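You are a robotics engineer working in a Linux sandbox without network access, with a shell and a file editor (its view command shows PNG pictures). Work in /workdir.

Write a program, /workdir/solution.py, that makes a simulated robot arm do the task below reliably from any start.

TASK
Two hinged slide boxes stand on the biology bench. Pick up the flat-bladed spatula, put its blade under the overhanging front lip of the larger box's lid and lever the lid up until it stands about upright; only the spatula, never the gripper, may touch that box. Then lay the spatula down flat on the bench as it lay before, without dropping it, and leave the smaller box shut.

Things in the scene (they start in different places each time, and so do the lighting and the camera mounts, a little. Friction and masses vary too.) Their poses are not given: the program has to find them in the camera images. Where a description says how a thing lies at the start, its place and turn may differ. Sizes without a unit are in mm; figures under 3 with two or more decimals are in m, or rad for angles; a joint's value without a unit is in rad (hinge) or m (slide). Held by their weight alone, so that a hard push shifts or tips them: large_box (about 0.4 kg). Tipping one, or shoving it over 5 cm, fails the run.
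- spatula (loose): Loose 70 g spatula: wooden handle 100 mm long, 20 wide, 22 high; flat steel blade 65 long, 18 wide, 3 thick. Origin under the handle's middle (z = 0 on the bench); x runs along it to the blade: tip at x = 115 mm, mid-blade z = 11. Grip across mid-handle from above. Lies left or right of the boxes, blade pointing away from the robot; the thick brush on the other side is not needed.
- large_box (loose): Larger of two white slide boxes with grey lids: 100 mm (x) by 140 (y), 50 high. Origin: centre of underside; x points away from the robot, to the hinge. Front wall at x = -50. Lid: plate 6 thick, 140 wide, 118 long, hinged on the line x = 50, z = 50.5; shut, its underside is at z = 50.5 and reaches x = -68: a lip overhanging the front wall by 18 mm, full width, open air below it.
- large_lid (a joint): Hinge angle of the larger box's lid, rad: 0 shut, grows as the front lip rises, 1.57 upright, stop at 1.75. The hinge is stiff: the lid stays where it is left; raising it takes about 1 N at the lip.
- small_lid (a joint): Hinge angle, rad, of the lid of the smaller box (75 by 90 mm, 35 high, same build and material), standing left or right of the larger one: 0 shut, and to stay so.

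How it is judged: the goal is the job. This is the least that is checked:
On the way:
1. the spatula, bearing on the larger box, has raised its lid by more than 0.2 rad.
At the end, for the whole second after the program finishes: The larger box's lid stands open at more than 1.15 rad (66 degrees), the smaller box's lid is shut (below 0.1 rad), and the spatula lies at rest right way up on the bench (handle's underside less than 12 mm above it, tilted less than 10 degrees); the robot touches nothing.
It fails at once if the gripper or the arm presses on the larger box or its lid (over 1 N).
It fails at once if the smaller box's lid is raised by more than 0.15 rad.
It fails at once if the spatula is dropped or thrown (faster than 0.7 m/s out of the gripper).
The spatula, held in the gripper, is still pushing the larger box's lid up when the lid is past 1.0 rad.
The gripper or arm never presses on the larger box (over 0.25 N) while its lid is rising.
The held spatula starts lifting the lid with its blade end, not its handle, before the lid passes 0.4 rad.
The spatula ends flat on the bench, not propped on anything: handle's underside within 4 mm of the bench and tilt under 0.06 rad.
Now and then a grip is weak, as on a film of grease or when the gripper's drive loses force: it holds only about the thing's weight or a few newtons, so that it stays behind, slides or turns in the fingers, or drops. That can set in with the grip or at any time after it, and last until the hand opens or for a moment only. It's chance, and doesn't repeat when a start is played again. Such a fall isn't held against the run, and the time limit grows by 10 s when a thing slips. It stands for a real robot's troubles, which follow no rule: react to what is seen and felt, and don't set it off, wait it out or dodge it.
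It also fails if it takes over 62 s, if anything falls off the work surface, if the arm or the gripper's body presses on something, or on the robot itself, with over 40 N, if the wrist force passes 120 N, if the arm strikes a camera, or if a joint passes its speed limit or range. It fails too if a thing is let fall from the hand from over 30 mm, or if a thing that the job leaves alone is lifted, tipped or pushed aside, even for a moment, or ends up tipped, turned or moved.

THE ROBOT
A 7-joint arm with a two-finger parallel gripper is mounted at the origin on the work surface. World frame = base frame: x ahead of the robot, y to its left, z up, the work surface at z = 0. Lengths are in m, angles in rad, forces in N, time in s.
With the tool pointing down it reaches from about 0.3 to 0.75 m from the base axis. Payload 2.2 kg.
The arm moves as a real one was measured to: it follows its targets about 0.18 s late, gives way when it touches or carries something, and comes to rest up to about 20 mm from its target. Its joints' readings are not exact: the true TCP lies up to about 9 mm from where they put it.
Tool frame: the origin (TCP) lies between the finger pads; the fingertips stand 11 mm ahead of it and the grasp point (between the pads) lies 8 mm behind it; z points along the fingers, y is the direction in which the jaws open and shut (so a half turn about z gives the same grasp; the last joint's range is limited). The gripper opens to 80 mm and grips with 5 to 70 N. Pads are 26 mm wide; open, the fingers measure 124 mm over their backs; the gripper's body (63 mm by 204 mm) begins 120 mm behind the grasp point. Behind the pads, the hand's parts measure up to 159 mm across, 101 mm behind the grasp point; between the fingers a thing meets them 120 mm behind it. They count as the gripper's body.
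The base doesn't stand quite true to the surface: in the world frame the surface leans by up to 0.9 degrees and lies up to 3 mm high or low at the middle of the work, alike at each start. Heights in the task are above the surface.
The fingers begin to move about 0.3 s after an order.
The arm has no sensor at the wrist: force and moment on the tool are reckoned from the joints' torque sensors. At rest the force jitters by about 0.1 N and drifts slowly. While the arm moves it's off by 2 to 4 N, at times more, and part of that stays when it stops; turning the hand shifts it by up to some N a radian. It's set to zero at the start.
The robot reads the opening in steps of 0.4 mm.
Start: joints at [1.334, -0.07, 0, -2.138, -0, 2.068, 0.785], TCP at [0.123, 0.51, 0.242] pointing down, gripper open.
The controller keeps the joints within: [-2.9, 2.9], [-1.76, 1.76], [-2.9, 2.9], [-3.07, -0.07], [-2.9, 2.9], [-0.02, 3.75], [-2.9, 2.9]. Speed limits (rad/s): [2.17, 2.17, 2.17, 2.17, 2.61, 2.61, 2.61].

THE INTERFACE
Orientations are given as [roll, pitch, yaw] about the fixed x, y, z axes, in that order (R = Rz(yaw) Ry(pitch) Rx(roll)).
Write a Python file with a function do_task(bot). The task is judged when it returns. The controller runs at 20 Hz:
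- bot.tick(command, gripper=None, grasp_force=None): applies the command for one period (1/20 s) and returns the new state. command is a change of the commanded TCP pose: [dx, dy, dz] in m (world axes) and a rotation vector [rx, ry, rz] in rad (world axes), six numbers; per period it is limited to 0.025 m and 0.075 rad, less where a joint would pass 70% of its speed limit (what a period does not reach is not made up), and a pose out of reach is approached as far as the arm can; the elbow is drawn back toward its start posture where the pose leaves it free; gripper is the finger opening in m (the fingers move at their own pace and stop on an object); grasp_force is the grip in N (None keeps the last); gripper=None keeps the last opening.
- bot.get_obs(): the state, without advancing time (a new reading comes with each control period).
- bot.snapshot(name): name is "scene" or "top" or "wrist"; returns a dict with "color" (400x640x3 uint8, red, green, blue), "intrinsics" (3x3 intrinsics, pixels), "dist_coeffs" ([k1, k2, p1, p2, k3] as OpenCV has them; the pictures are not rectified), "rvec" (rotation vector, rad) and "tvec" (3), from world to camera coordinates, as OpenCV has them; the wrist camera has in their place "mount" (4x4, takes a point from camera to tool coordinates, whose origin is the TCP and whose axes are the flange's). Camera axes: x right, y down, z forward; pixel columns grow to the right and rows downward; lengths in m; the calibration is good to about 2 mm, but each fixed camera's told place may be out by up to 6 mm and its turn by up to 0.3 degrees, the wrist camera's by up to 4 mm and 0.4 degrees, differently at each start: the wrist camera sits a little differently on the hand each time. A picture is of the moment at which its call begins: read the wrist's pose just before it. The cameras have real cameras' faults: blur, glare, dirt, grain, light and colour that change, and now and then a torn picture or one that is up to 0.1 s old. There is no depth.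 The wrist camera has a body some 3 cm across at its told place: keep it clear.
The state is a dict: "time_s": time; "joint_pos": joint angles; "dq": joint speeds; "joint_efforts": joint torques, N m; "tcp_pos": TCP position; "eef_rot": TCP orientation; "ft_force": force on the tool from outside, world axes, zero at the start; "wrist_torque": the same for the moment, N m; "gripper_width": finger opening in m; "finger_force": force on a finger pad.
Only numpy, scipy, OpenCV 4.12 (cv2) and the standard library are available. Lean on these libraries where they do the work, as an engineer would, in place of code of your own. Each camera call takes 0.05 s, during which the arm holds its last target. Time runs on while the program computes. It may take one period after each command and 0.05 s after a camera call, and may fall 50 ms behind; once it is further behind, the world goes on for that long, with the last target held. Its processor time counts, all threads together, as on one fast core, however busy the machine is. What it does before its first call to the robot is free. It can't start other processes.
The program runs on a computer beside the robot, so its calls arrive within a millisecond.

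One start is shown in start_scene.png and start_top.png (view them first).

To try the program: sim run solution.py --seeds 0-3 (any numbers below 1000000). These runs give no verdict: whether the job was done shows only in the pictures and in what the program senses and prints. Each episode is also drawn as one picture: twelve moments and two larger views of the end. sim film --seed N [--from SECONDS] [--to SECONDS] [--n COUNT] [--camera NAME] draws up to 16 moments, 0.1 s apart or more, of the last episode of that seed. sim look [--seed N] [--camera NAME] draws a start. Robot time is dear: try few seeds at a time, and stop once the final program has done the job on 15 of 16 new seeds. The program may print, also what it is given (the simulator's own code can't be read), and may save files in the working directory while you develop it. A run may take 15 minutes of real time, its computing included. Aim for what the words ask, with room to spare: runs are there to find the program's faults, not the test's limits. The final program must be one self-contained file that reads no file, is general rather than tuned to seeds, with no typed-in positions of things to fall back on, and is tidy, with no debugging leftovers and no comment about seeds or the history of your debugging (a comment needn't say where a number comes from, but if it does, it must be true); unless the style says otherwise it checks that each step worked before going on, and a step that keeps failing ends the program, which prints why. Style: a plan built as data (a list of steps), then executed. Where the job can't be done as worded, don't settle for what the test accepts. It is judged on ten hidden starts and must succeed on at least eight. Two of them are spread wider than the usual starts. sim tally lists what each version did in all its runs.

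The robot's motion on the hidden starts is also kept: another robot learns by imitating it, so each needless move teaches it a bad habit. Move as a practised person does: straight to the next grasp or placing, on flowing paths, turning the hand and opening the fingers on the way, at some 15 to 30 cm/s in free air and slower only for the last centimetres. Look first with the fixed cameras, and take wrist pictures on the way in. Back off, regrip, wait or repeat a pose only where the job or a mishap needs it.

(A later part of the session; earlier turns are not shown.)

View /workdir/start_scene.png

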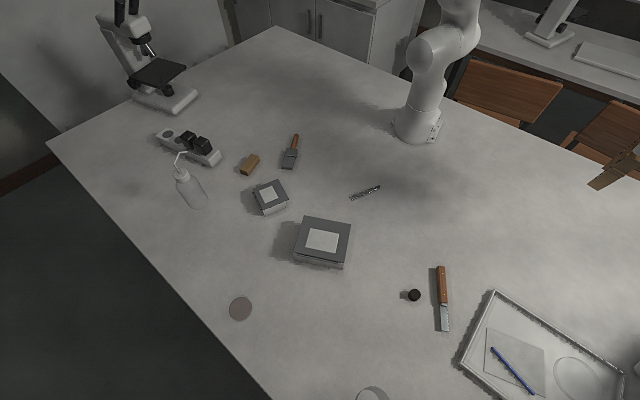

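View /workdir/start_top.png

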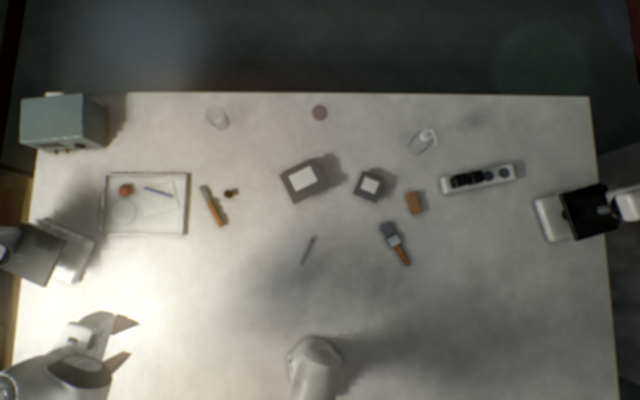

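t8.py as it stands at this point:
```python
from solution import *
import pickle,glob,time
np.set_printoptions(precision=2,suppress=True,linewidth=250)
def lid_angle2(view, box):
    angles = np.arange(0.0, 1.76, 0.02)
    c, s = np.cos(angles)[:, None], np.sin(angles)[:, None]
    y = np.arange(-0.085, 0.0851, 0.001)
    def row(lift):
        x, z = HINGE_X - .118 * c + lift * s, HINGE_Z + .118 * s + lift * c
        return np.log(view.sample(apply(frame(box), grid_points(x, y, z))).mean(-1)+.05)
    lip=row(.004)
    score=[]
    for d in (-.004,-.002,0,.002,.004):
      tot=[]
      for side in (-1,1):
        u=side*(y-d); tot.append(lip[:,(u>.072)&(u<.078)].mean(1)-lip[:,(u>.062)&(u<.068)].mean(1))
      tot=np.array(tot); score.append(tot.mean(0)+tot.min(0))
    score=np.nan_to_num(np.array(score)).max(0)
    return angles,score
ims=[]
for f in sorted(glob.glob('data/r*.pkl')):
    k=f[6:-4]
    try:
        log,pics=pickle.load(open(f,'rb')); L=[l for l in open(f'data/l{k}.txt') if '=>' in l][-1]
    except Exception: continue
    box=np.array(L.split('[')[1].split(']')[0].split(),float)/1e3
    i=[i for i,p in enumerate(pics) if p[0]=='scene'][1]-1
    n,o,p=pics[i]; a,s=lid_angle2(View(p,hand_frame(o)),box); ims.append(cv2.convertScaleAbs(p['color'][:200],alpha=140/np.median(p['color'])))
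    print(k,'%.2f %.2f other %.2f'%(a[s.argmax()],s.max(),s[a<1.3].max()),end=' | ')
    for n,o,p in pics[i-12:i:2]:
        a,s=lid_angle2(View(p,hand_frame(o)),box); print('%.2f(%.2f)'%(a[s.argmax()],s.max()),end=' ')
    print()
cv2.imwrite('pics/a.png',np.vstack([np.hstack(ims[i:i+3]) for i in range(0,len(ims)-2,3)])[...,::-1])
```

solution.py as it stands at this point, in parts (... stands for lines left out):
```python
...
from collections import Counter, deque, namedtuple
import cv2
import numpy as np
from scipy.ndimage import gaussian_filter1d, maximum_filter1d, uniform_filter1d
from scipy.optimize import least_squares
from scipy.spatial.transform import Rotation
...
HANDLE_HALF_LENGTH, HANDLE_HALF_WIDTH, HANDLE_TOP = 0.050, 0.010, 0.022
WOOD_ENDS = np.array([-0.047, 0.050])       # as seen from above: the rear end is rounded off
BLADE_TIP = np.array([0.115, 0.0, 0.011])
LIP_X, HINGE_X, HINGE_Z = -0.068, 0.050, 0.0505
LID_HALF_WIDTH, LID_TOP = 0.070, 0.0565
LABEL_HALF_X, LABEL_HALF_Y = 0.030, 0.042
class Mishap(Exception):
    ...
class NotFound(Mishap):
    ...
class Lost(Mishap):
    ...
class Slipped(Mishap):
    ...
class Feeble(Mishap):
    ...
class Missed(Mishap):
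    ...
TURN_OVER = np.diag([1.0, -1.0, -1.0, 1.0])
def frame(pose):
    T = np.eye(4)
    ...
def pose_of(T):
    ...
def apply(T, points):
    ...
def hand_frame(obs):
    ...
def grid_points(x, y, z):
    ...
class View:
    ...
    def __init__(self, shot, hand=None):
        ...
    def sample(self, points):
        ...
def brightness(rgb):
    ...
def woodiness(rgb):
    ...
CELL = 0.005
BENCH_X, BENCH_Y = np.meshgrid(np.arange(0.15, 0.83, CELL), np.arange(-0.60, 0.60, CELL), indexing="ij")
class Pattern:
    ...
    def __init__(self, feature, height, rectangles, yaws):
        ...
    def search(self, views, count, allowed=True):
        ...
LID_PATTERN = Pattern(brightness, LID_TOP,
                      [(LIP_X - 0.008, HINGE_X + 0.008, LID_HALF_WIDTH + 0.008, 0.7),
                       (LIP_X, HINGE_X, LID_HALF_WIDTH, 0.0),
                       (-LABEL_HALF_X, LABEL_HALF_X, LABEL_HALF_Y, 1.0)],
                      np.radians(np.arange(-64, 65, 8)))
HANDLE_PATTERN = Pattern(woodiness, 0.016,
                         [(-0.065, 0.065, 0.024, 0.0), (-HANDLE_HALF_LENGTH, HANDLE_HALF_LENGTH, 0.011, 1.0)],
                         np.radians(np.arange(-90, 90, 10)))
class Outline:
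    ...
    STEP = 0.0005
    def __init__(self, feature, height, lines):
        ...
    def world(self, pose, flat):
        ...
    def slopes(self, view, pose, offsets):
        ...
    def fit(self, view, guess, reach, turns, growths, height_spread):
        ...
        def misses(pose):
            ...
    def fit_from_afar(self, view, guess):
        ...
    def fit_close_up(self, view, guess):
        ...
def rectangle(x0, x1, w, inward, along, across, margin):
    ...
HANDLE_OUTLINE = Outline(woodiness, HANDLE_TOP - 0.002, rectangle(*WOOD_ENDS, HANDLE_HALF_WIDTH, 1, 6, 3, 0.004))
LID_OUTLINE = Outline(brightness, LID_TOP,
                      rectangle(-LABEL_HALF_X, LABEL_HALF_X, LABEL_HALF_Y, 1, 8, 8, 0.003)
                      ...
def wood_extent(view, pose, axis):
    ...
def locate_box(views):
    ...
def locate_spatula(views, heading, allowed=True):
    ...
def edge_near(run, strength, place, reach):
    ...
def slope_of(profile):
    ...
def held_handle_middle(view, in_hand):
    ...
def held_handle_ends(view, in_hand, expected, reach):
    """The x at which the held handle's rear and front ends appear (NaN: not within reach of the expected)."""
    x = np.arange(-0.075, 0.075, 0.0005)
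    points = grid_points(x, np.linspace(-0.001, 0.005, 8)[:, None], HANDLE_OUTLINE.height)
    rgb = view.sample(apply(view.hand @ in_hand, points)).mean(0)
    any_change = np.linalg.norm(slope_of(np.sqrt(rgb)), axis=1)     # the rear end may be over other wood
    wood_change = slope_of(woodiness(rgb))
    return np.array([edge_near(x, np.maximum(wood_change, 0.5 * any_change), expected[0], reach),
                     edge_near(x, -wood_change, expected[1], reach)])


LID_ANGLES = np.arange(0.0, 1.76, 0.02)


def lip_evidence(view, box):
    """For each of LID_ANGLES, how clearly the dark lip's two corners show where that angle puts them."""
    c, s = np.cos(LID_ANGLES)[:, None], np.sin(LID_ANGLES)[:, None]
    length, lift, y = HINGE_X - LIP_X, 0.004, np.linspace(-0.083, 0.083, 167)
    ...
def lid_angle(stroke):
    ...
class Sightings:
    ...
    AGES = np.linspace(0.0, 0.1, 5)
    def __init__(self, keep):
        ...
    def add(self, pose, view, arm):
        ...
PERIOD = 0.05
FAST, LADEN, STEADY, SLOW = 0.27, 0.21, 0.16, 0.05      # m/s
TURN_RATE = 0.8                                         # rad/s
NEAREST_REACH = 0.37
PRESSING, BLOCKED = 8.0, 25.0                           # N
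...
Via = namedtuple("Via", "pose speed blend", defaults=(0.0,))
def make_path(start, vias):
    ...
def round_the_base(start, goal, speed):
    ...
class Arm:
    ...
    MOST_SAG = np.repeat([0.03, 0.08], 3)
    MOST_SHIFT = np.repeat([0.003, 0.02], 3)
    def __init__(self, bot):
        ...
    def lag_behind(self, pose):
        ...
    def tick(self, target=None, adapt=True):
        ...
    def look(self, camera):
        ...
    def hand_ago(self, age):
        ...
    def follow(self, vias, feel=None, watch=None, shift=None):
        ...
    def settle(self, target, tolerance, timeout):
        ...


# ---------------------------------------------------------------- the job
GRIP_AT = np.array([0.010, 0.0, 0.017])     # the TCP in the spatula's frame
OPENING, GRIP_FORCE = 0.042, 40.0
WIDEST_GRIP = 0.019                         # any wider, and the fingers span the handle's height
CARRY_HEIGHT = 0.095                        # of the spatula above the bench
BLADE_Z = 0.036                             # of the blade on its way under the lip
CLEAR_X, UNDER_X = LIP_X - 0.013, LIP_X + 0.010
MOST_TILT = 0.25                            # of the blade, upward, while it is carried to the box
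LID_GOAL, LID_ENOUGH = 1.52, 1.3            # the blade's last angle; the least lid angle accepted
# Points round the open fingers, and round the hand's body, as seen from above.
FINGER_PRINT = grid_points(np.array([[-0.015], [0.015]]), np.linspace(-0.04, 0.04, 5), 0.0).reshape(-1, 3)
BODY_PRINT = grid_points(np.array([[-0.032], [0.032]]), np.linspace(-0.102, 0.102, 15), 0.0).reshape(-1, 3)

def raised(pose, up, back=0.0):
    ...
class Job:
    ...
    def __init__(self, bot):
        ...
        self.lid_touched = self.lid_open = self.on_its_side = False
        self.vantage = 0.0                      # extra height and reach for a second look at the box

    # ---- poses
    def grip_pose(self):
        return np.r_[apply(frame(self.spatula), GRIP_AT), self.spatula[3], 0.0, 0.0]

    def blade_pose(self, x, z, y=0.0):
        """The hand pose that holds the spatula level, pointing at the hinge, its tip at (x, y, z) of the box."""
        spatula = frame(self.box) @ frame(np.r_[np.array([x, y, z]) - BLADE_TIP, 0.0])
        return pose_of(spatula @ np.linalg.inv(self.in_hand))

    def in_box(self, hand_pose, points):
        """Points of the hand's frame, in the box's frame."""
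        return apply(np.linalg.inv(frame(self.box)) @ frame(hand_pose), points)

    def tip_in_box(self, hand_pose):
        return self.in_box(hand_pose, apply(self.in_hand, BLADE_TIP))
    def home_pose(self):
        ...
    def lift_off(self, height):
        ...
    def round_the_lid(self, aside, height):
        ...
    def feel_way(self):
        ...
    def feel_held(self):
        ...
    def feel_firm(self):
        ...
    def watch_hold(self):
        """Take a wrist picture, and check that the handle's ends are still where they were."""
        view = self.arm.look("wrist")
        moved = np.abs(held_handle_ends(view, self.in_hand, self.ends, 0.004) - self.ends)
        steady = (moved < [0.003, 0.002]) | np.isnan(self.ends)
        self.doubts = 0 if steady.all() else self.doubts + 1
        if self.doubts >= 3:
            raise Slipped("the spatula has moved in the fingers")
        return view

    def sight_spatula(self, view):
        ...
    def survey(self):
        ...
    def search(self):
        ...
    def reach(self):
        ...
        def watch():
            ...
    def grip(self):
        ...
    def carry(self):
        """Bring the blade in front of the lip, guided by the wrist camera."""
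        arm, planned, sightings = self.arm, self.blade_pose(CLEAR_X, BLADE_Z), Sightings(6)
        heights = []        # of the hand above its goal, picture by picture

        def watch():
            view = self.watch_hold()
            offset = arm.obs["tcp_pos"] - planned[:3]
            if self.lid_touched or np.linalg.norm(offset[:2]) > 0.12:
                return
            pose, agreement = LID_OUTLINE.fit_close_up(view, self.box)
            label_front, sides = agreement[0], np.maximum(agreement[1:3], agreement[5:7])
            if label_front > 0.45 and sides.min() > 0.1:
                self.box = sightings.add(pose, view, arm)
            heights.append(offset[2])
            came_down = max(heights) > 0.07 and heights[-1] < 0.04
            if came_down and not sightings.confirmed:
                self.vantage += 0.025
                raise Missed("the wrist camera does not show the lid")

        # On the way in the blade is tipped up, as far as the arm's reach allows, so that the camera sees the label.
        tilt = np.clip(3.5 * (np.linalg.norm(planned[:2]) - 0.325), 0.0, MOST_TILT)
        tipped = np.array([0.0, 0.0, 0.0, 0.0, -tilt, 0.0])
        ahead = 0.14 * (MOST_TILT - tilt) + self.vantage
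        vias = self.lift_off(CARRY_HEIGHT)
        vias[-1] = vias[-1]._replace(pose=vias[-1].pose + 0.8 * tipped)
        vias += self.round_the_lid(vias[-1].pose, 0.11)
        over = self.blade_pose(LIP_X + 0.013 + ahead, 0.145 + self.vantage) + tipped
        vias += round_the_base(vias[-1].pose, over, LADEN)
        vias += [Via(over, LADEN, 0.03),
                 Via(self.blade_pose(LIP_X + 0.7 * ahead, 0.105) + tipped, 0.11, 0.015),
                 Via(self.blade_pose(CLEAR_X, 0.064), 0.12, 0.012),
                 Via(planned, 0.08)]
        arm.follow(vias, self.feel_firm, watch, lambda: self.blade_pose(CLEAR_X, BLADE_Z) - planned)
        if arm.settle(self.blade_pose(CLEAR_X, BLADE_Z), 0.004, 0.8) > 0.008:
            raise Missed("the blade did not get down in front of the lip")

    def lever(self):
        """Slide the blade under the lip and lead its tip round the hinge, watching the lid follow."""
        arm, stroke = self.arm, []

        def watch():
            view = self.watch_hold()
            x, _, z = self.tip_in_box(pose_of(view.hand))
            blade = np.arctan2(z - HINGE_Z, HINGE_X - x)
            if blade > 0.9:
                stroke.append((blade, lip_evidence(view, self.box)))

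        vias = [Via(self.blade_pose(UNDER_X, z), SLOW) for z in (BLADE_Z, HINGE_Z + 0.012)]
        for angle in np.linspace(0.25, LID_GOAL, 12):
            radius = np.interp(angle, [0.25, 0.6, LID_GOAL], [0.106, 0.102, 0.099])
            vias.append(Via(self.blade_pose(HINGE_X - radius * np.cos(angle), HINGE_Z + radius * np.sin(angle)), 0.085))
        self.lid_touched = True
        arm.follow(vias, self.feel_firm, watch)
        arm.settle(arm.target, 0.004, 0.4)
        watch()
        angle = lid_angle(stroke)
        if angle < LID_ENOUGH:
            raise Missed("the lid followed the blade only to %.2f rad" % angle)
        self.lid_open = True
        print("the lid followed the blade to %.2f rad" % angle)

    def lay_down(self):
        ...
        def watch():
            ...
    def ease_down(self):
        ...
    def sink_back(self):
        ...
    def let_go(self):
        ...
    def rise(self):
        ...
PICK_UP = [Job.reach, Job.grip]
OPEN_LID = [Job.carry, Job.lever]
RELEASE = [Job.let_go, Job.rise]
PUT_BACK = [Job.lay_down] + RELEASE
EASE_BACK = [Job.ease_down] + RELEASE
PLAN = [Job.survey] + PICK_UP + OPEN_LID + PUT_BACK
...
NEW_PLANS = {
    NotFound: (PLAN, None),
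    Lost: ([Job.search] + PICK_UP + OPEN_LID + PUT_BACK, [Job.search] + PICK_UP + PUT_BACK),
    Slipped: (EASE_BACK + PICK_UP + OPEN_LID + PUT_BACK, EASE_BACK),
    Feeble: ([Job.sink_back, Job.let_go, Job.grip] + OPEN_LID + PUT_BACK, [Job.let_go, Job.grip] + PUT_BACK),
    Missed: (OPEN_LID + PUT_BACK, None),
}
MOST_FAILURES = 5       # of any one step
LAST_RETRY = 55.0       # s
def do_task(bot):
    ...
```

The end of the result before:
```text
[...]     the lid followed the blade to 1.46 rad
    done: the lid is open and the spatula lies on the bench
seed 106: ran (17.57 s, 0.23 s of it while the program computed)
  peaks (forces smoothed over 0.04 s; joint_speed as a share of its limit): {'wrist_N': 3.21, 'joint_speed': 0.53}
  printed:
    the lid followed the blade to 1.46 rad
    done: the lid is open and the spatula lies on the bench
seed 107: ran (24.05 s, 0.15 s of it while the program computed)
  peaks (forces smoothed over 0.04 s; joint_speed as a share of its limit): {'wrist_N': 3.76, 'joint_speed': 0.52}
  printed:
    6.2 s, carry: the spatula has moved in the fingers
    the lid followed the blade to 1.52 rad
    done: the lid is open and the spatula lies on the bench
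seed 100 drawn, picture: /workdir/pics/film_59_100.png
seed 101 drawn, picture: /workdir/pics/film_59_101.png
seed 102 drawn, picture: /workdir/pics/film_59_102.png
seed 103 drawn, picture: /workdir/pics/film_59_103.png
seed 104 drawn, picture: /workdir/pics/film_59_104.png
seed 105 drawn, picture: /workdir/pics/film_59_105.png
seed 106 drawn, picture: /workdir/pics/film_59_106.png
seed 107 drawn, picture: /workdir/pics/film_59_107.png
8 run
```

```bash
cd /workdir; cat > ends.py <<'E'
import cv2,sys,glob,numpy as np,os
ims=[]
for s in sys.argv[1:]:
    f=max(glob.glob(f'pics/film_*_{s}.png'),key=os.path.getmtime); im=cv2.imread(f)
    a=np.hstack([im[675:1075,150:420],cv2.resize(im[760:1000,740:1060],None,fx=5/3,fy=5/3)]); cv2.putText(a,s,(5,390),0,.8,(0,255,0),2); ims.append(a)
cv2.imwrite('pics/ends.png',np.vstack([np.hstack(ims[i:i+2]) for i in range(0,len(ims),2)]))
E
python3 ends.py 100 101 102 103 104 105 106 107; sim film --seed 101 --from 11.4 --to 18.9 --n 16 --camera wrist; sim film --seed 107 --from 5.3 --to 8.3 --n 16 --camera wrist
```

View /workdir/pics/ends.png

```text
picture: /workdir/pics/part_4_101.png
picture: /workdir/pics/part_5_107.png
```

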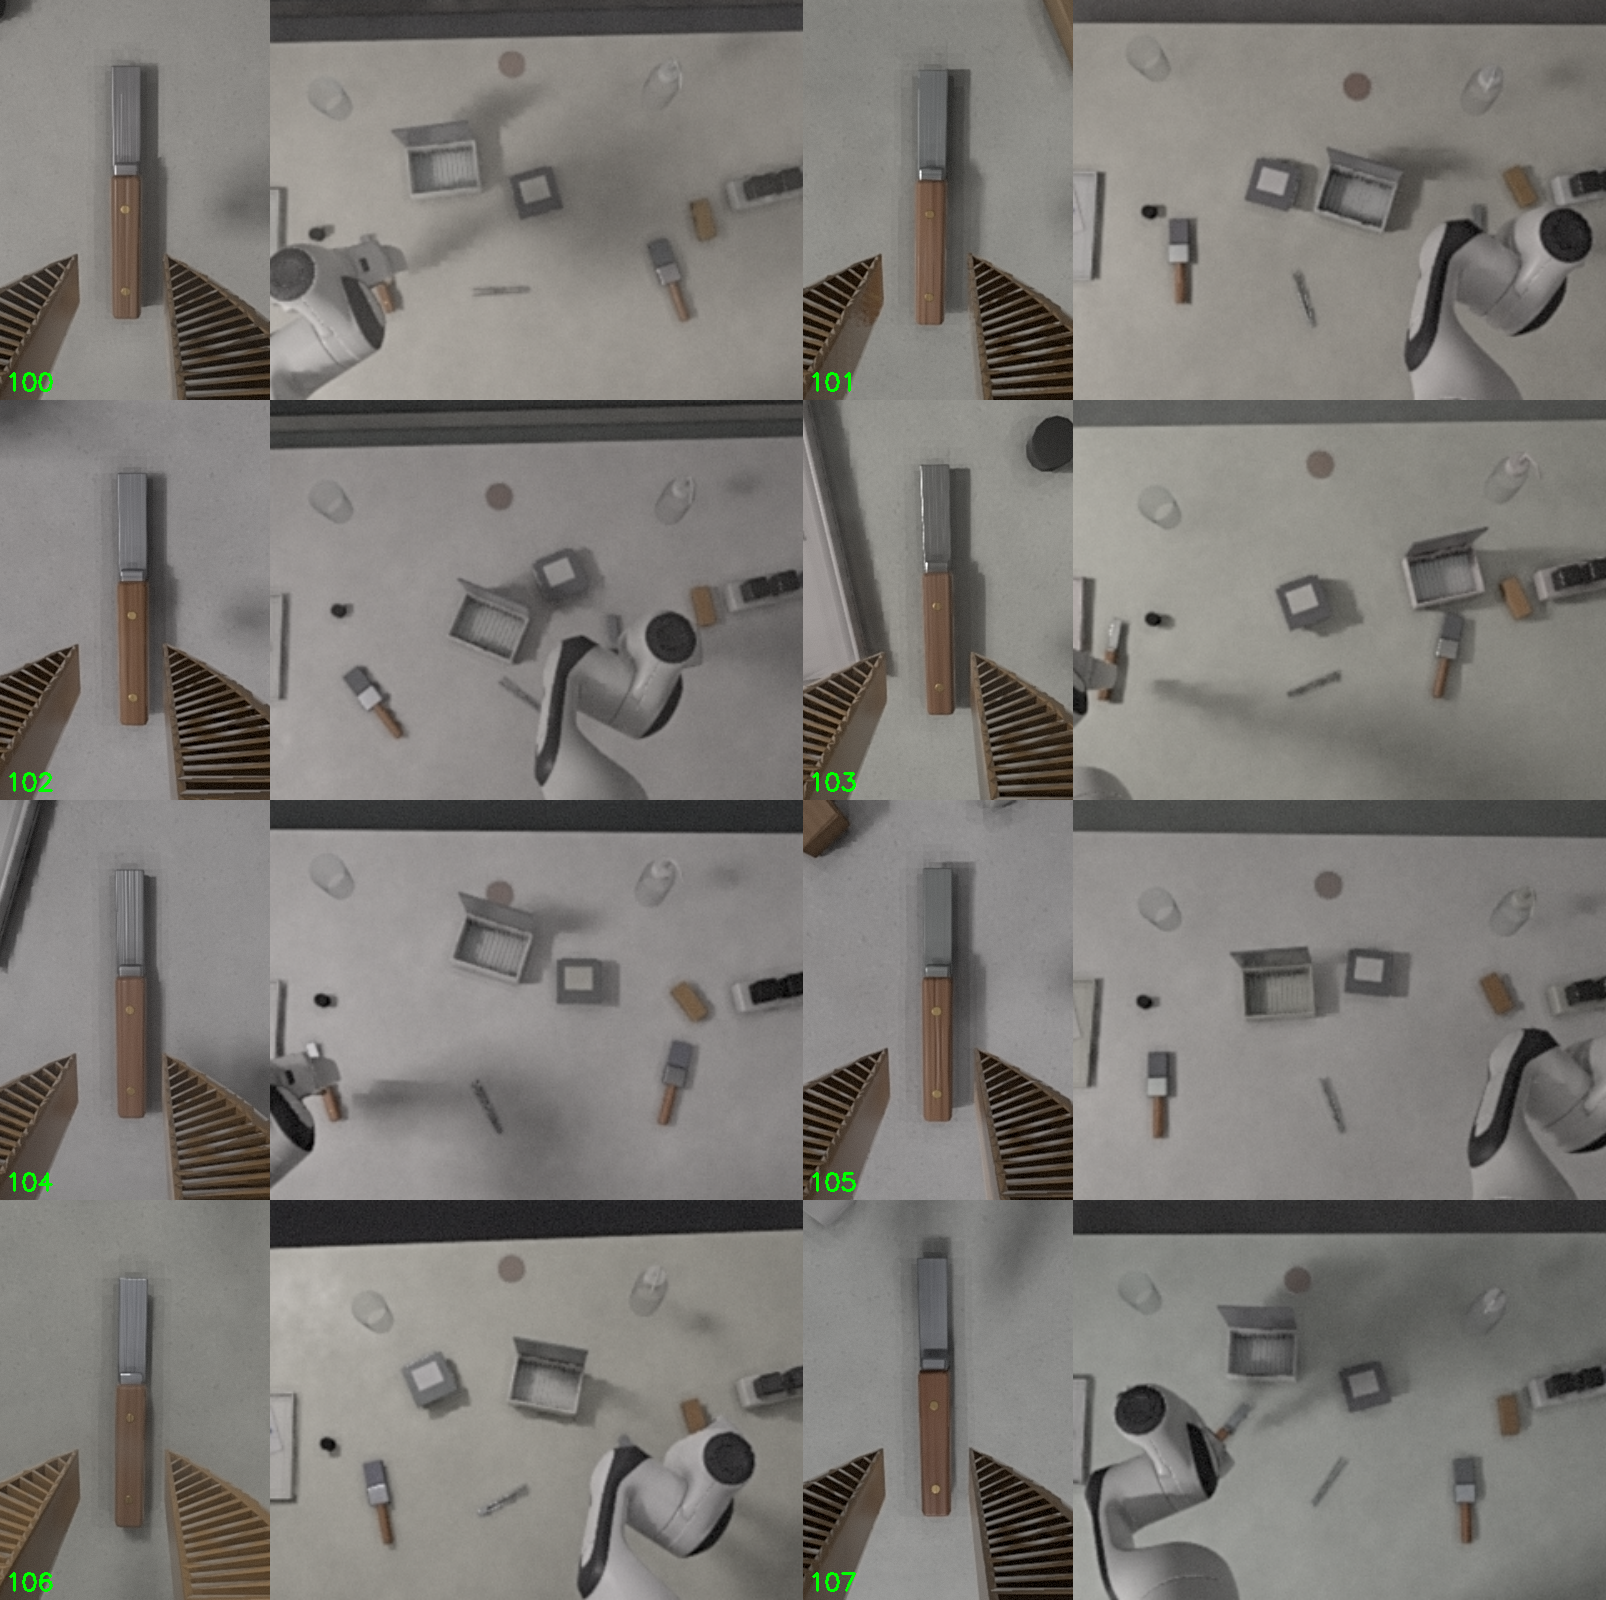

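```bash
cd /workdir; sim film --seed 103 --from 8.2 --to 11.95 --n 16 --camera wrist
```

View /workdir/pics/part_4_101.png

View /workdir/pics/part_5_107.png

View /workdir/pics/part_6_103.png

```text
picture: /workdir/pics/part_6_103.png
```

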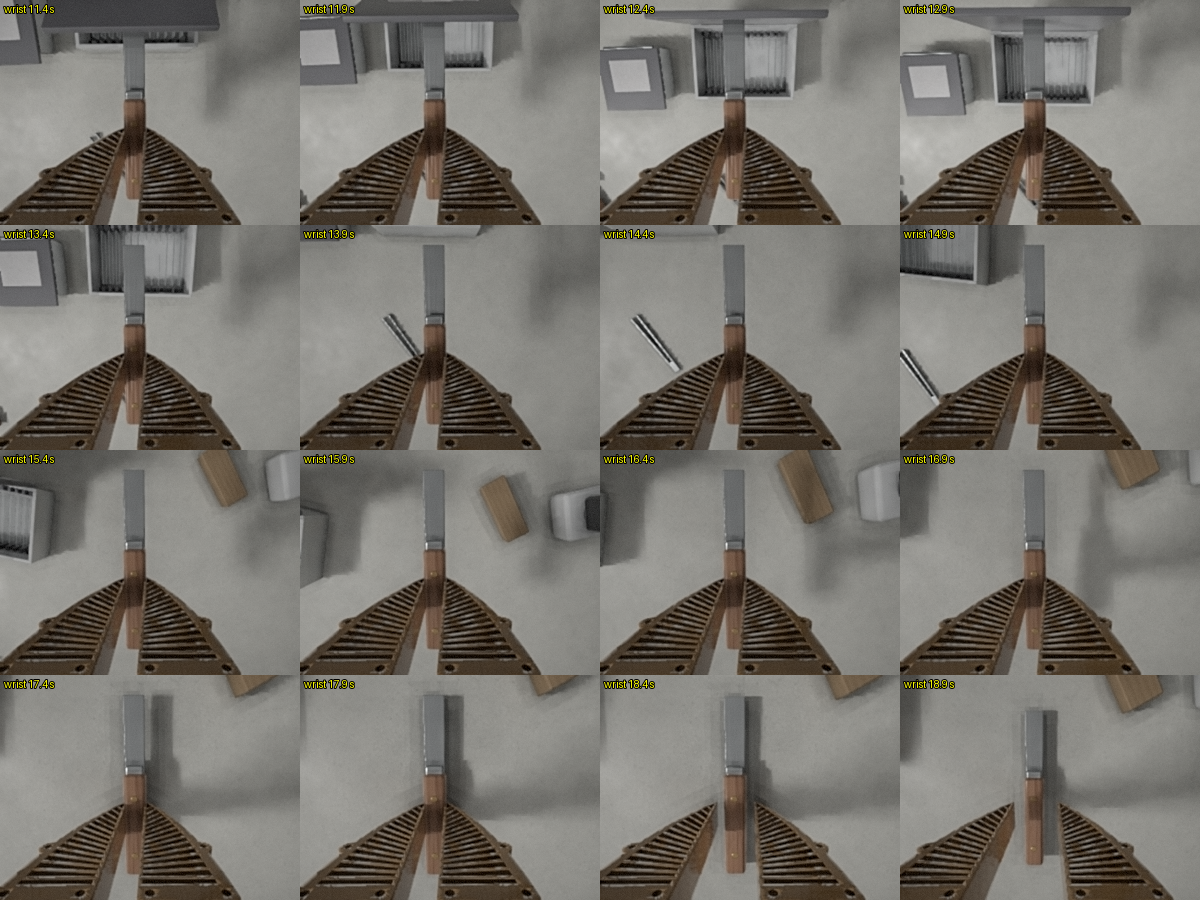

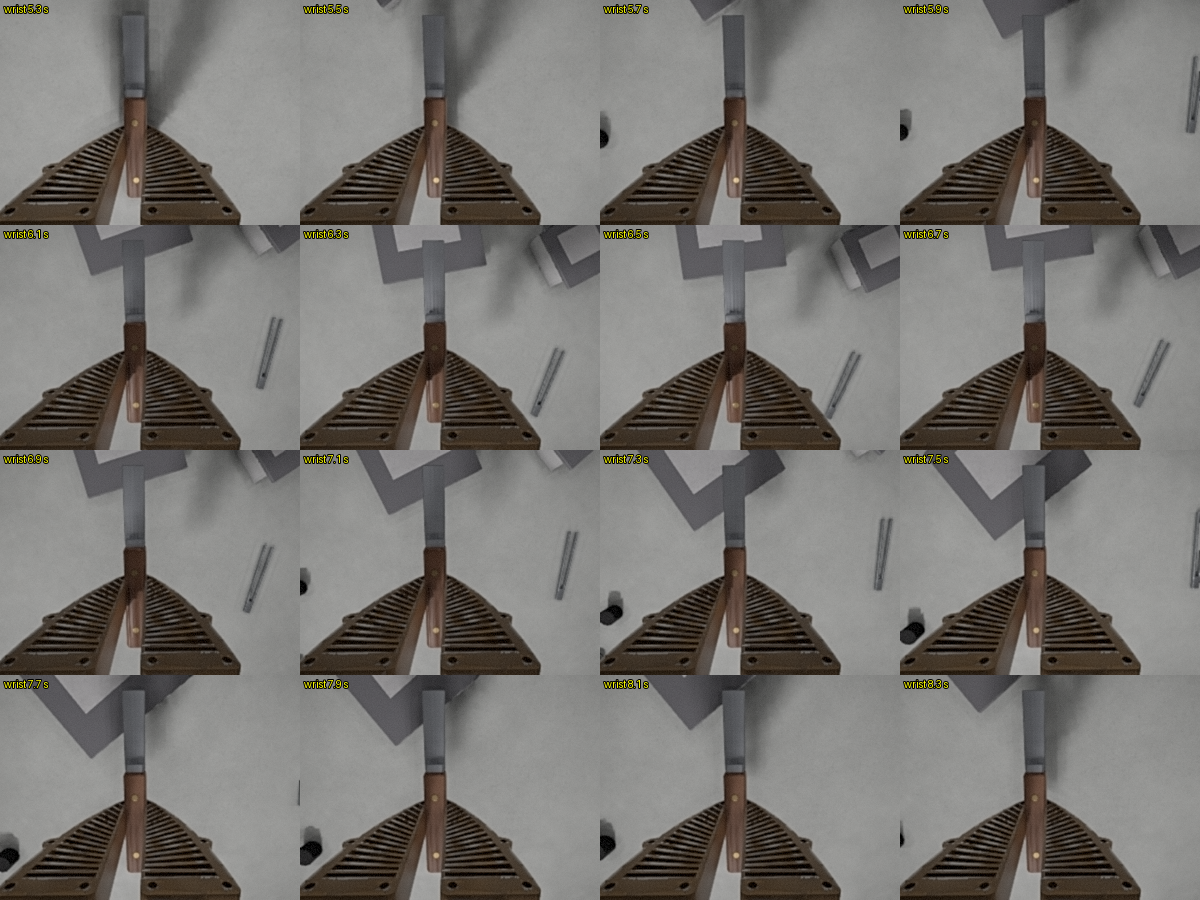

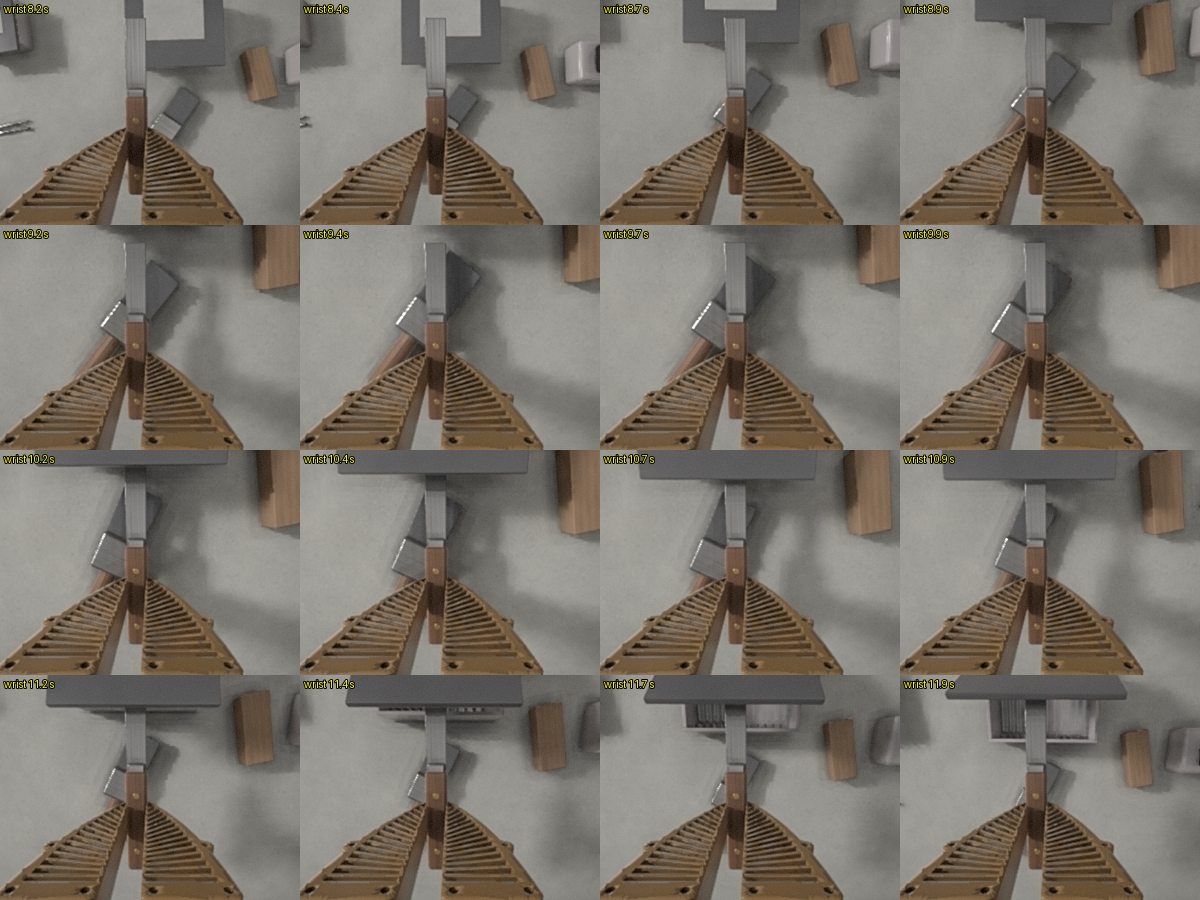

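```bash
cd /workdir; python3 - <<'E'
from solution import *
import pickle
S,log,pics=pickle.load(open('data/x382235.pkl','rb'))
for name,uv in (('ferrule top',[(403/3,150+322/3),(270/3,150+250/3),(117/3,150+310/3)]),('bristle top',[(297/3,150+178/3),(130/3,150+70/3),None])):
    A=[];b=[]
    for i,p in zip((7,8,9),uv):
        if p is None: continue
        v=View(pics[i][2],hand_frame(pics[i][1])); n=cv2.undistortPoints(np.array([[p]]),v.K,v.dist)[0,0]
        d=v.from_world[:3,:3].T@np.r_[n,1]; d/=np.linalg.norm(d); M=np.eye(3)-np.outer(d,d); A.append(M); b.append(M@v.eye)
    print(name,np.linalg.lstsq(np.vstack(A),np.hstack(b),rcond=None)[0])
E
sed -i "s/s.pics.append((n,o,p) if len(s.pics)<70 else .*; return p/s.pics.append((n,o,p) if len(s.pics)<75 else (n,o,{**p,'color':p['color'][::4,::4].copy()})); return p/" rec.py
cat solution.py rec.py > dev.py; sim run dev.py --seeds 101,107 | grep -v drawn; for f in $(ls -t data/l*.txt | head -2); do grep ends $f | tr -d '[]' | awk '{printf "%s:%s/%s ",$1,$3,$4}'; echo; done
```

```text
ferrule top [0.47346173 0.32619195 0.02544735]
bristle top [0.52263705 0.33731121 0.02253217]
seed 101: ran (20.81 s, 0.21 s of it while the program computed)
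  peaks (forces smoothed over 0.04 s; joint_speed as a share of its limit): {'wrist_N': 2.67, 'joint_speed': 0.38}
  printed:
    the lid followed the blade to 1.48 rad
    12.7 s, lay_down: the spatula has moved in the fingers
    done: the lid is open and the spatula lies on the bench
    rec 370352 q4min -2.88 box [ 0.578 -0.056  0.009 -0.286] deepest -52.5 z at lip 39.0
seed 107: ran (16.24 s, 0.14 s of it while the program computed)
  peaks (forces smoothed over 0.04 s; joint_speed as a share of its limit): {'wrist_N': 3.34, 'joint_speed': 0.5}
  printed:
    the lid followed the blade to 1.50 rad
    done: the lid is open and the spatula lies on the bench
    rec 387274 q4min -2.53 box [ 0.682  0.101  0.005 -0.032] deepest -55.0 z at lip 39.6
2 run
5.96:-46.7/50.6 5.96:-47.3/50. 6.11:-47.3/50. 6.26:-47.2/50. 6.41:-47.2/50. 6.56:-47.2/50. 6.71:-47.2/50. 6.86:-47.2/50.1 7.01:-47.3/50. 7.16:-47.3/50. 7.31:-47.4/50. 7.46:-47.3/50. 7.61:-47.3/50.1 7.76:-47.3/50.1 7.91:-47.3/50.1 8.06:-47.3/50.1 8.21:-47.3/50. 8.36:-47.3/50. 8.51:-47.3/50. 8.66:-47.3/50. 8.81:-47.3/50. 8.96:-47.5/50. 9.11:-47.6/50. 9.26:-47.6/50. 9.46:-47.5/50. 9.61:-47.5/50. 9.76:-47.5/50. 9.91:-47.5/50. 10.06:-47.7/50. 10.21:-48.6/50. 10.36:-50./50. 10.51:-48.6/50. 10.66:-48.5/50. 10.81:-48./50. 10.96:-47.5/50. 11.11:-47.6/50. 11.26:-47.7/50. 11.41:-47.7/50. 11.56:-47.7/50. 11.71:-47.7/50. 11.86:-47.7/50. 12.01:-47.8/50. 12.16:-47.8/50. 12.31:-47.9/50. 12.46:-50.5/49.9 12.56:nan/49.9 12.71:nan/49.9 
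4.79:-48.6/48.5 4.79:-47./50. 4.94:-47.1/50. 5.09:-47.1/50. 5.24:-46.8/49.7 5.39:-47.1/49.6 5.54:-47.2/50.8 5.69:-47.4/51.9 5.84:-47.5/52.1 5.99:-47.6/52.1 6.14:-47.6/52. 6.29:-47.2/51. 6.44:-47.2/50.4 6.59:-47.1/50.4 6.74:-47.1/50.4 6.89:-47./50.5 7.04:-47.1/50.5 7.19:-47.2/50.5 7.34:-47.1/50.5 7.59:-47.1/50.5 7.74:-47.1/50.5 7.89:-47.1/50.5 8.04:-47.1/50.5 8.19:-47.1/50.5 8.34:-47.1/50.5 8.49:-47.1/50.5 8.64:-47.1/50.6 8.79:-47.1/50.5 8.94:-47.1/50.6 9.09:-47.2/50.4 9.24:-47.2/50.4 9.39:-47.2/50.4 9.54:-47.2/50.5 9.69:-47.3/50.5 9.84:-47.2/50.5 9.99:-47.2/50.5 10.14:-47.2/50.5 10.29:-47.2/50.6 10.44:-47.1/50.6 10.59:-47.1/50.6 10.69:-47.1/50.6 10.84:-47.2/50.6 10.99:-47.2/50.6 11.14:-47.1/50.5 11.29:-47.1/50.5 11.44:-47.1/50.8 11.59:-47.2/51.8 11.74:-47.2/49. 11.89:-47.2/49.2 12.04:-47.2/49. 12.19:-47.2/49.1 12.34:-47.2/49.2
```

```bash
cd /workdir; python3 - <<'E'
s=open('solution.py').read()
def rep(a,b,n=1):
    global s
    assert s.count(a)==n,(a,s.count(a))
    s=s.replace(a,b)
def between(a,b,new):
    global s
    assert s.count(a)==1 and s.count(b)==1,(a,b)
    s=s[:s.index(a)]+new+s[s.index(b):]
between('    any_change = np.linalg','LID_ANGLES = ','''    wood_change = slope_of(woodiness(rgb))
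    # The rear end may be in deep shade or over other wood, so any change of colour may mark it.
    any_change = 0.5 * np.linalg.norm(slope_of(np.sqrt(rgb)), axis=1)
    rears = [edge_near(x, change, expected[0], reach) for change in (wood_change, any_change)]
    rear = min(rears, key=lambda place: np.nan_to_num(abs(place - expected[0]), nan=np.inf))
    return np.array([rear, edge_near(x, -wood_change, expected[1], reach)])


''')
rep("self.ends, 0.004) - self.ends)","self.ends, 0.005) - self.ends)")
rep("(moved < [0.003, 0.002])","(moved < 0.0033)")
between('    def blade_pose','    def in_box','''    def blade_pose(self, x, z, y=0.0, dip=0.0):
        """The hand pose that points the blade at the hinge, dipped by an angle, its tip at (x, y, z) of the box."""
        spatula = frame(self.box) @ frame([x, y, z, 0.0, dip, 0.0]) @ frame([*-BLADE_TIP, 0.0])
        return pose_of(spatula @ np.linalg.inv(self.in_hand))

    def entry_pose(self):
        return self.blade_pose(CLEAR_X, BLADE_Z, dip=BLADE_DIP)

''')
rep("self.blade_pose(CLEAR_X, BLADE_Z)","self.entry_pose()",3)
rep("self.blade_pose(CLEAR_X, 0.064)","self.blade_pose(CLEAR_X, 0.064, dip=0.3 * BLADE_DIP)")
rep("heights[-1] < 0.04","heights[-1] < 0.03")
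rep("max(heights) > 0.07","max(heights) > 0.06")
between("        vias = [Via(self.blade_pose(UNDER_X","        self.lid_touched = True",'''        vias = [Via(self.blade_pose(UNDER_X, z, dip=BLADE_DIP), SLOW) for z in (BLADE_Z, HINGE_Z + 0.012)]
        for angle in np.linspace(0.25, LID_GOAL, 12):
            radius = np.interp(angle, [0.25, 0.6, LID_GOAL], [0.106, 0.102, 0.099])
            x, z = HINGE_X - radius * np.cos(angle), HINGE_Z + radius * np.sin(angle)
            vias.append(Via(self.blade_pose(x, z, dip=np.interp(angle, [0.15, 0.9], [BLADE_DIP, 0.0])), 0.08))
''')
rep("BLADE_Z = 0.036                             # of the blade on its way under the lip\n","""BLADE_Z = 0.036                             # of the blade's tip on its way under the lip
BLADE_DIP = 0.16                            # keeps the handle above whatever lies in front of the box
""")
open('solution.py','w').write(s)
E
awk 'length>120' solution.py; cat solution.py rec.py > dev.py; sim run dev.py --seeds 101,103,107 | grep -v drawn; for f in $(ls -t data/l*.txt | head -3); do grep ends $f | tr -d '[]' | awk '{printf "%s/%s ",$3,$4}'; echo; grep '=>' $f | tail -5; done;  sim film --seed 103 --from 8.4 --to 12.15 --n 16 --camera wrist
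python3 - <<'E'
import pickle,numpy as np,glob,os
np.set_printoptions(precision=1,suppress=True,linewidth=220)
for f in sorted(glob.glob('data/r*.pkl'),key=os.path.getmtime)[-3:]:
  log,p=pickle.load(open(f,'rb'));print(f)
  print(' '.join('(%.0f,%.0f,%.2f)'%(g[1][0]*1e3,g[1][2]*1e3,o['eef_rot'][1]) for c,g,o in log[::2] if g[1] is not None and abs(g[1][1])<.02 and g[1][2]<.14))
E
```

```text
seed 101: ran (23.5 s, 0.15 s of it while the program computed)
  peaks (forces smoothed over 0.04 s; joint_speed as a share of its limit): {'wrist_N': 10.41, 'joint_speed': 0.38}
  printed:
    5.3 s, reach: the fingers did not get round the handle
    the lid followed the blade to 1.48 rad
    15.5 s, lay_down: the spatula has moved in the fingers
    done: the lid is open and the spatula lies on the bench
    rec 370352 q4min -2.87 box [ 0.578 -0.056  0.01  -0.288] deepest -55.8 z at lip 37.3
seed 103: ran (20.52 s, 0.32 s of it while the program computed)
  peaks (forces smoothed over 0.04 s; joint_speed as a share of its limit): {'wrist_N': 2.88, 'joint_speed': 0.49}
  printed:
    the lid followed the blade to 1.44 rad
    done: the lid is open and the spatula lies on the bench
    rec 349164 q4min -2.76 box [ 0.616 -0.268  0.004  0.198] deepest -58.0 z at lip 35.4
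seed 107: ran (16.17 s, 0.22 s of it while the program computed)
  peaks (forces smoothed over 0.04 s; joint_speed as a share of its limit): {'wrist_N': 3.41, 'joint_speed': 0.5}
  printed:
    the lid followed the blade to 1.48 rad
    done: the lid is open and the spatula lies on the bench
    rec 387274 q4min -2.53 box [ 0.681  0.101  0.005 -0.034] deepest -53.9 z at lip 38.9
3 run
-46.9/50. -46.9/50. -47./50. -47./50. -46.9/50. -46.8/50. -46.8/50.2 -46.8/50.3 -46.9/50.3 -47./50.3 -47./50.3 -46.9/50.3 -46.9/50.3 -46.9/50.3 -47./50.3 -47./50.3 -47./50.2 -46.9/50.2 -46.9/50.2 -46.8/50.1 -46.8/50. -46.9/49.9 -46.9/49.9 -46.8/49.9 -46.8/49.8 -46.8/49.8 -46.8/49.7 -46.8/49.7 -46.7/49.7 -46.8/49.6 -46.7/49.6 -46.7/49.6 -46.7/49.6 -46.8/49.6 -46.9/49.5 -47./49.6 -47.1/49.6 -47.1/49.6 -47.1/49.6 -47.1/49.6 -47.1/49.6 -47.1/49.6 -47./49.6 -47./49.6 -47.2/49.7 -47.2/49.7 -47.2/49.7 -47.2/49.7 -47.2/49.6 -47.2/49.6 -47.2/49.5 -47.2/49.5 -47.2/49.5 -47.1/49.5 -47.3/49.5 -47.3/49.5 -47.2/49.5 -47.2/49.5 -47.2/49.5 -47.4/49.5 -48.1/49.5 -47./49.5 -47./49.6 -47.1/49.6 -47.1/49.7 -47.2/49.7 -47.1/49.8 -47.1/49.9 -47.1/49.9 -47./50. -47./50. -47./50.1 -47.1/50.1 -47./50.1 -47.1/50.2 -47.1/50.2 -47.1/50.2 -47.1/50.2 -47.1/50.2 -47./50.2 -47./50.2 -47./50.2 -47.2/50.1 -47.3/50.1 
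  7.97 add       => [ 615.5 -267.9    6.8  195.4]
  8.12 add       => [ 615.4 -267.7    7.3  192.6]
  8.27 add       => [ 615.6 -267.9    6.2  195.1]
  8.42 add       => [ 615.6 -267.8    5.3  196.7]
  8.57 add       => [ 615.6 -267.7    4.3  198.3]
-47./50.7 -47./50. -47./50. -47./50. -46.9/50. -46.9/50. -46.9/50. -46.9/50. -46.9/50.1 -46.9/50.1 -46.9/50.1 -46.9/50.1 -47./50.2 -47./50.1 -46.9/50.2 -47./50.2 -47.1/50.2 -47./50.1 -47./50.1 -46.9/50.1 -47./50. -47.1/50. -47.2/50. -47.2/50. -47.1/50. -47.1/50. -47.2/50. -47.2/50. -47.2/50. -47.2/50. -47.2/50. -47.3/50.1 -47.4/50.1 -47.4/50.1 -47.4/50.1 -47.4/50.1 -47.5/50.1 -47.5/50.1 -47.5/50.1 -47.5/50. -47.7/50. -48./50. -50.4/50. -50.7/50. -50.8/50. 
 10.95 add       => [ 578.5  -57.2    9.4 -288.5]
 11.10 add       => [ 578.4  -56.9    9.8 -288. ]
 11.25 add       => [ 578.2  -56.6    9.7 -287.9]
 11.40 add       => [ 578.1  -56.4    9.7 -287.8]
 11.55 add       => [ 578.   -56.2    9.7 -287.7]
-48.1/48.7 -46.8/50.1 -46.8/50. -46.8/50. -46.8/49.8 -46.9/49.7 -47.2/49.7 -47.4/49.3 -47.4/49.4 -47.5/49.7 -47.4/49.7 -47.3/50.8 -47.2/50.6 -47.1/50.6 -47.1/50.6 -47./50.6 -47./50.5 -47./50.1 -47.1/50.1 -46.9/49.9 -46.9/49.9 -46.9/49.9 -46.9/49.8 -46.9/49.8 -46.9/49.9 -47.2/50.2 -48./50.8 -48.8/51.6 -49.3/52. -49.4/51.8 -49.4/52. -49.4/51.9 -49.4/52.2 -49.7/52.3 -49.5/52.3 -49.7/52.5 -49.6/52.4 -49.3/52.5 -49.3/52.5 -49.3/52.4 -49.2/52.4 -49.2/52.4 -49.2/52.5 -49.1/52.4 -49.1/52.4 -48.9/51.9 -48.9/51.3 -48.8/53.7 -48.5/51.2 -48.5/51.2 -48.5/51.2 
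  6.17 add       => [682.8 100.8   4.4 -33.9]
  6.32 add       => [682.4 100.8   5.1 -33.1]
  6.47 add       => [681.9 100.8   5.8 -32.9]
  6.62 add       => [681.6 100.8   5.5 -33.4]
  6.77 add       => [681.4 100.8   5.1 -33.9]
picture: /workdir/pics/part_7_103.png
data/r387274.pkl
(-76,137,-0.21) (-85,117,-0.15) (-92,91,-0.05) (-91,69,0.05) (-84,50,0.11) (-77,36,0.14) (-76,32,0.15) (-76,32,0.16) (-75,34,0.16) (-71,37,0.16) (-66,39,0.16) (-61,41,0.16) (-58,43,0.17) (-56,47,0.17) (-54,52,0.17) (-52,60,0.16) (-46,75,0.14) (-40,91,0.12) (-35,105,0.10) (-27,117,0.07) (-19,126,0.04) (-13,132,0.02) (19,135,0.03)
data/r370352.pkl
(-82,122,-0.18) (-90,96,-0.09) (-90,73,0.02) (-83,52,0.10) (-77,36,0.14) (-76,29,0.16) (-76,30,0.16) (-73,33,0.16) (-67,37,0.15) (-62,40,0.15) (-59,42,0.16) (-57,45,0.16) (-56,48,0.17) (-54,55,0.16) (-49,68,0.14) (-42,85,0.11) (-35,101,0.08) (-30,114,0.06) (-24,123,0.04) (-16,131,0.02)
data/r349164.pkl
(-65,138,-0.21) (-70,114,-0.13) (-73,89,-0.04) (-75,63,0.06) (-76,42,0.14) (-78,29,0.17) (-80,27,0.18) (-82,26,0.19) (-83,26,0.19) (-83,27,0.19) (-81,30,0.18) (-79,33,0.18) (-78,36,0.17) (-77,37,0.17) (-78,37,0.17) (-77,37,0.17) (-74,36,0.17) (-69,35,0.17) (-62,38,0.16) (-59,42,0.16) (-58,49,0.16) (-58,57,0.16) (-55,67,0.15) (-50,80,0.13) (-44,93,0.11) (-37,106,0.08) (-30,117,0.06) (-21,127,0.04) (-10,136,0.02)
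```

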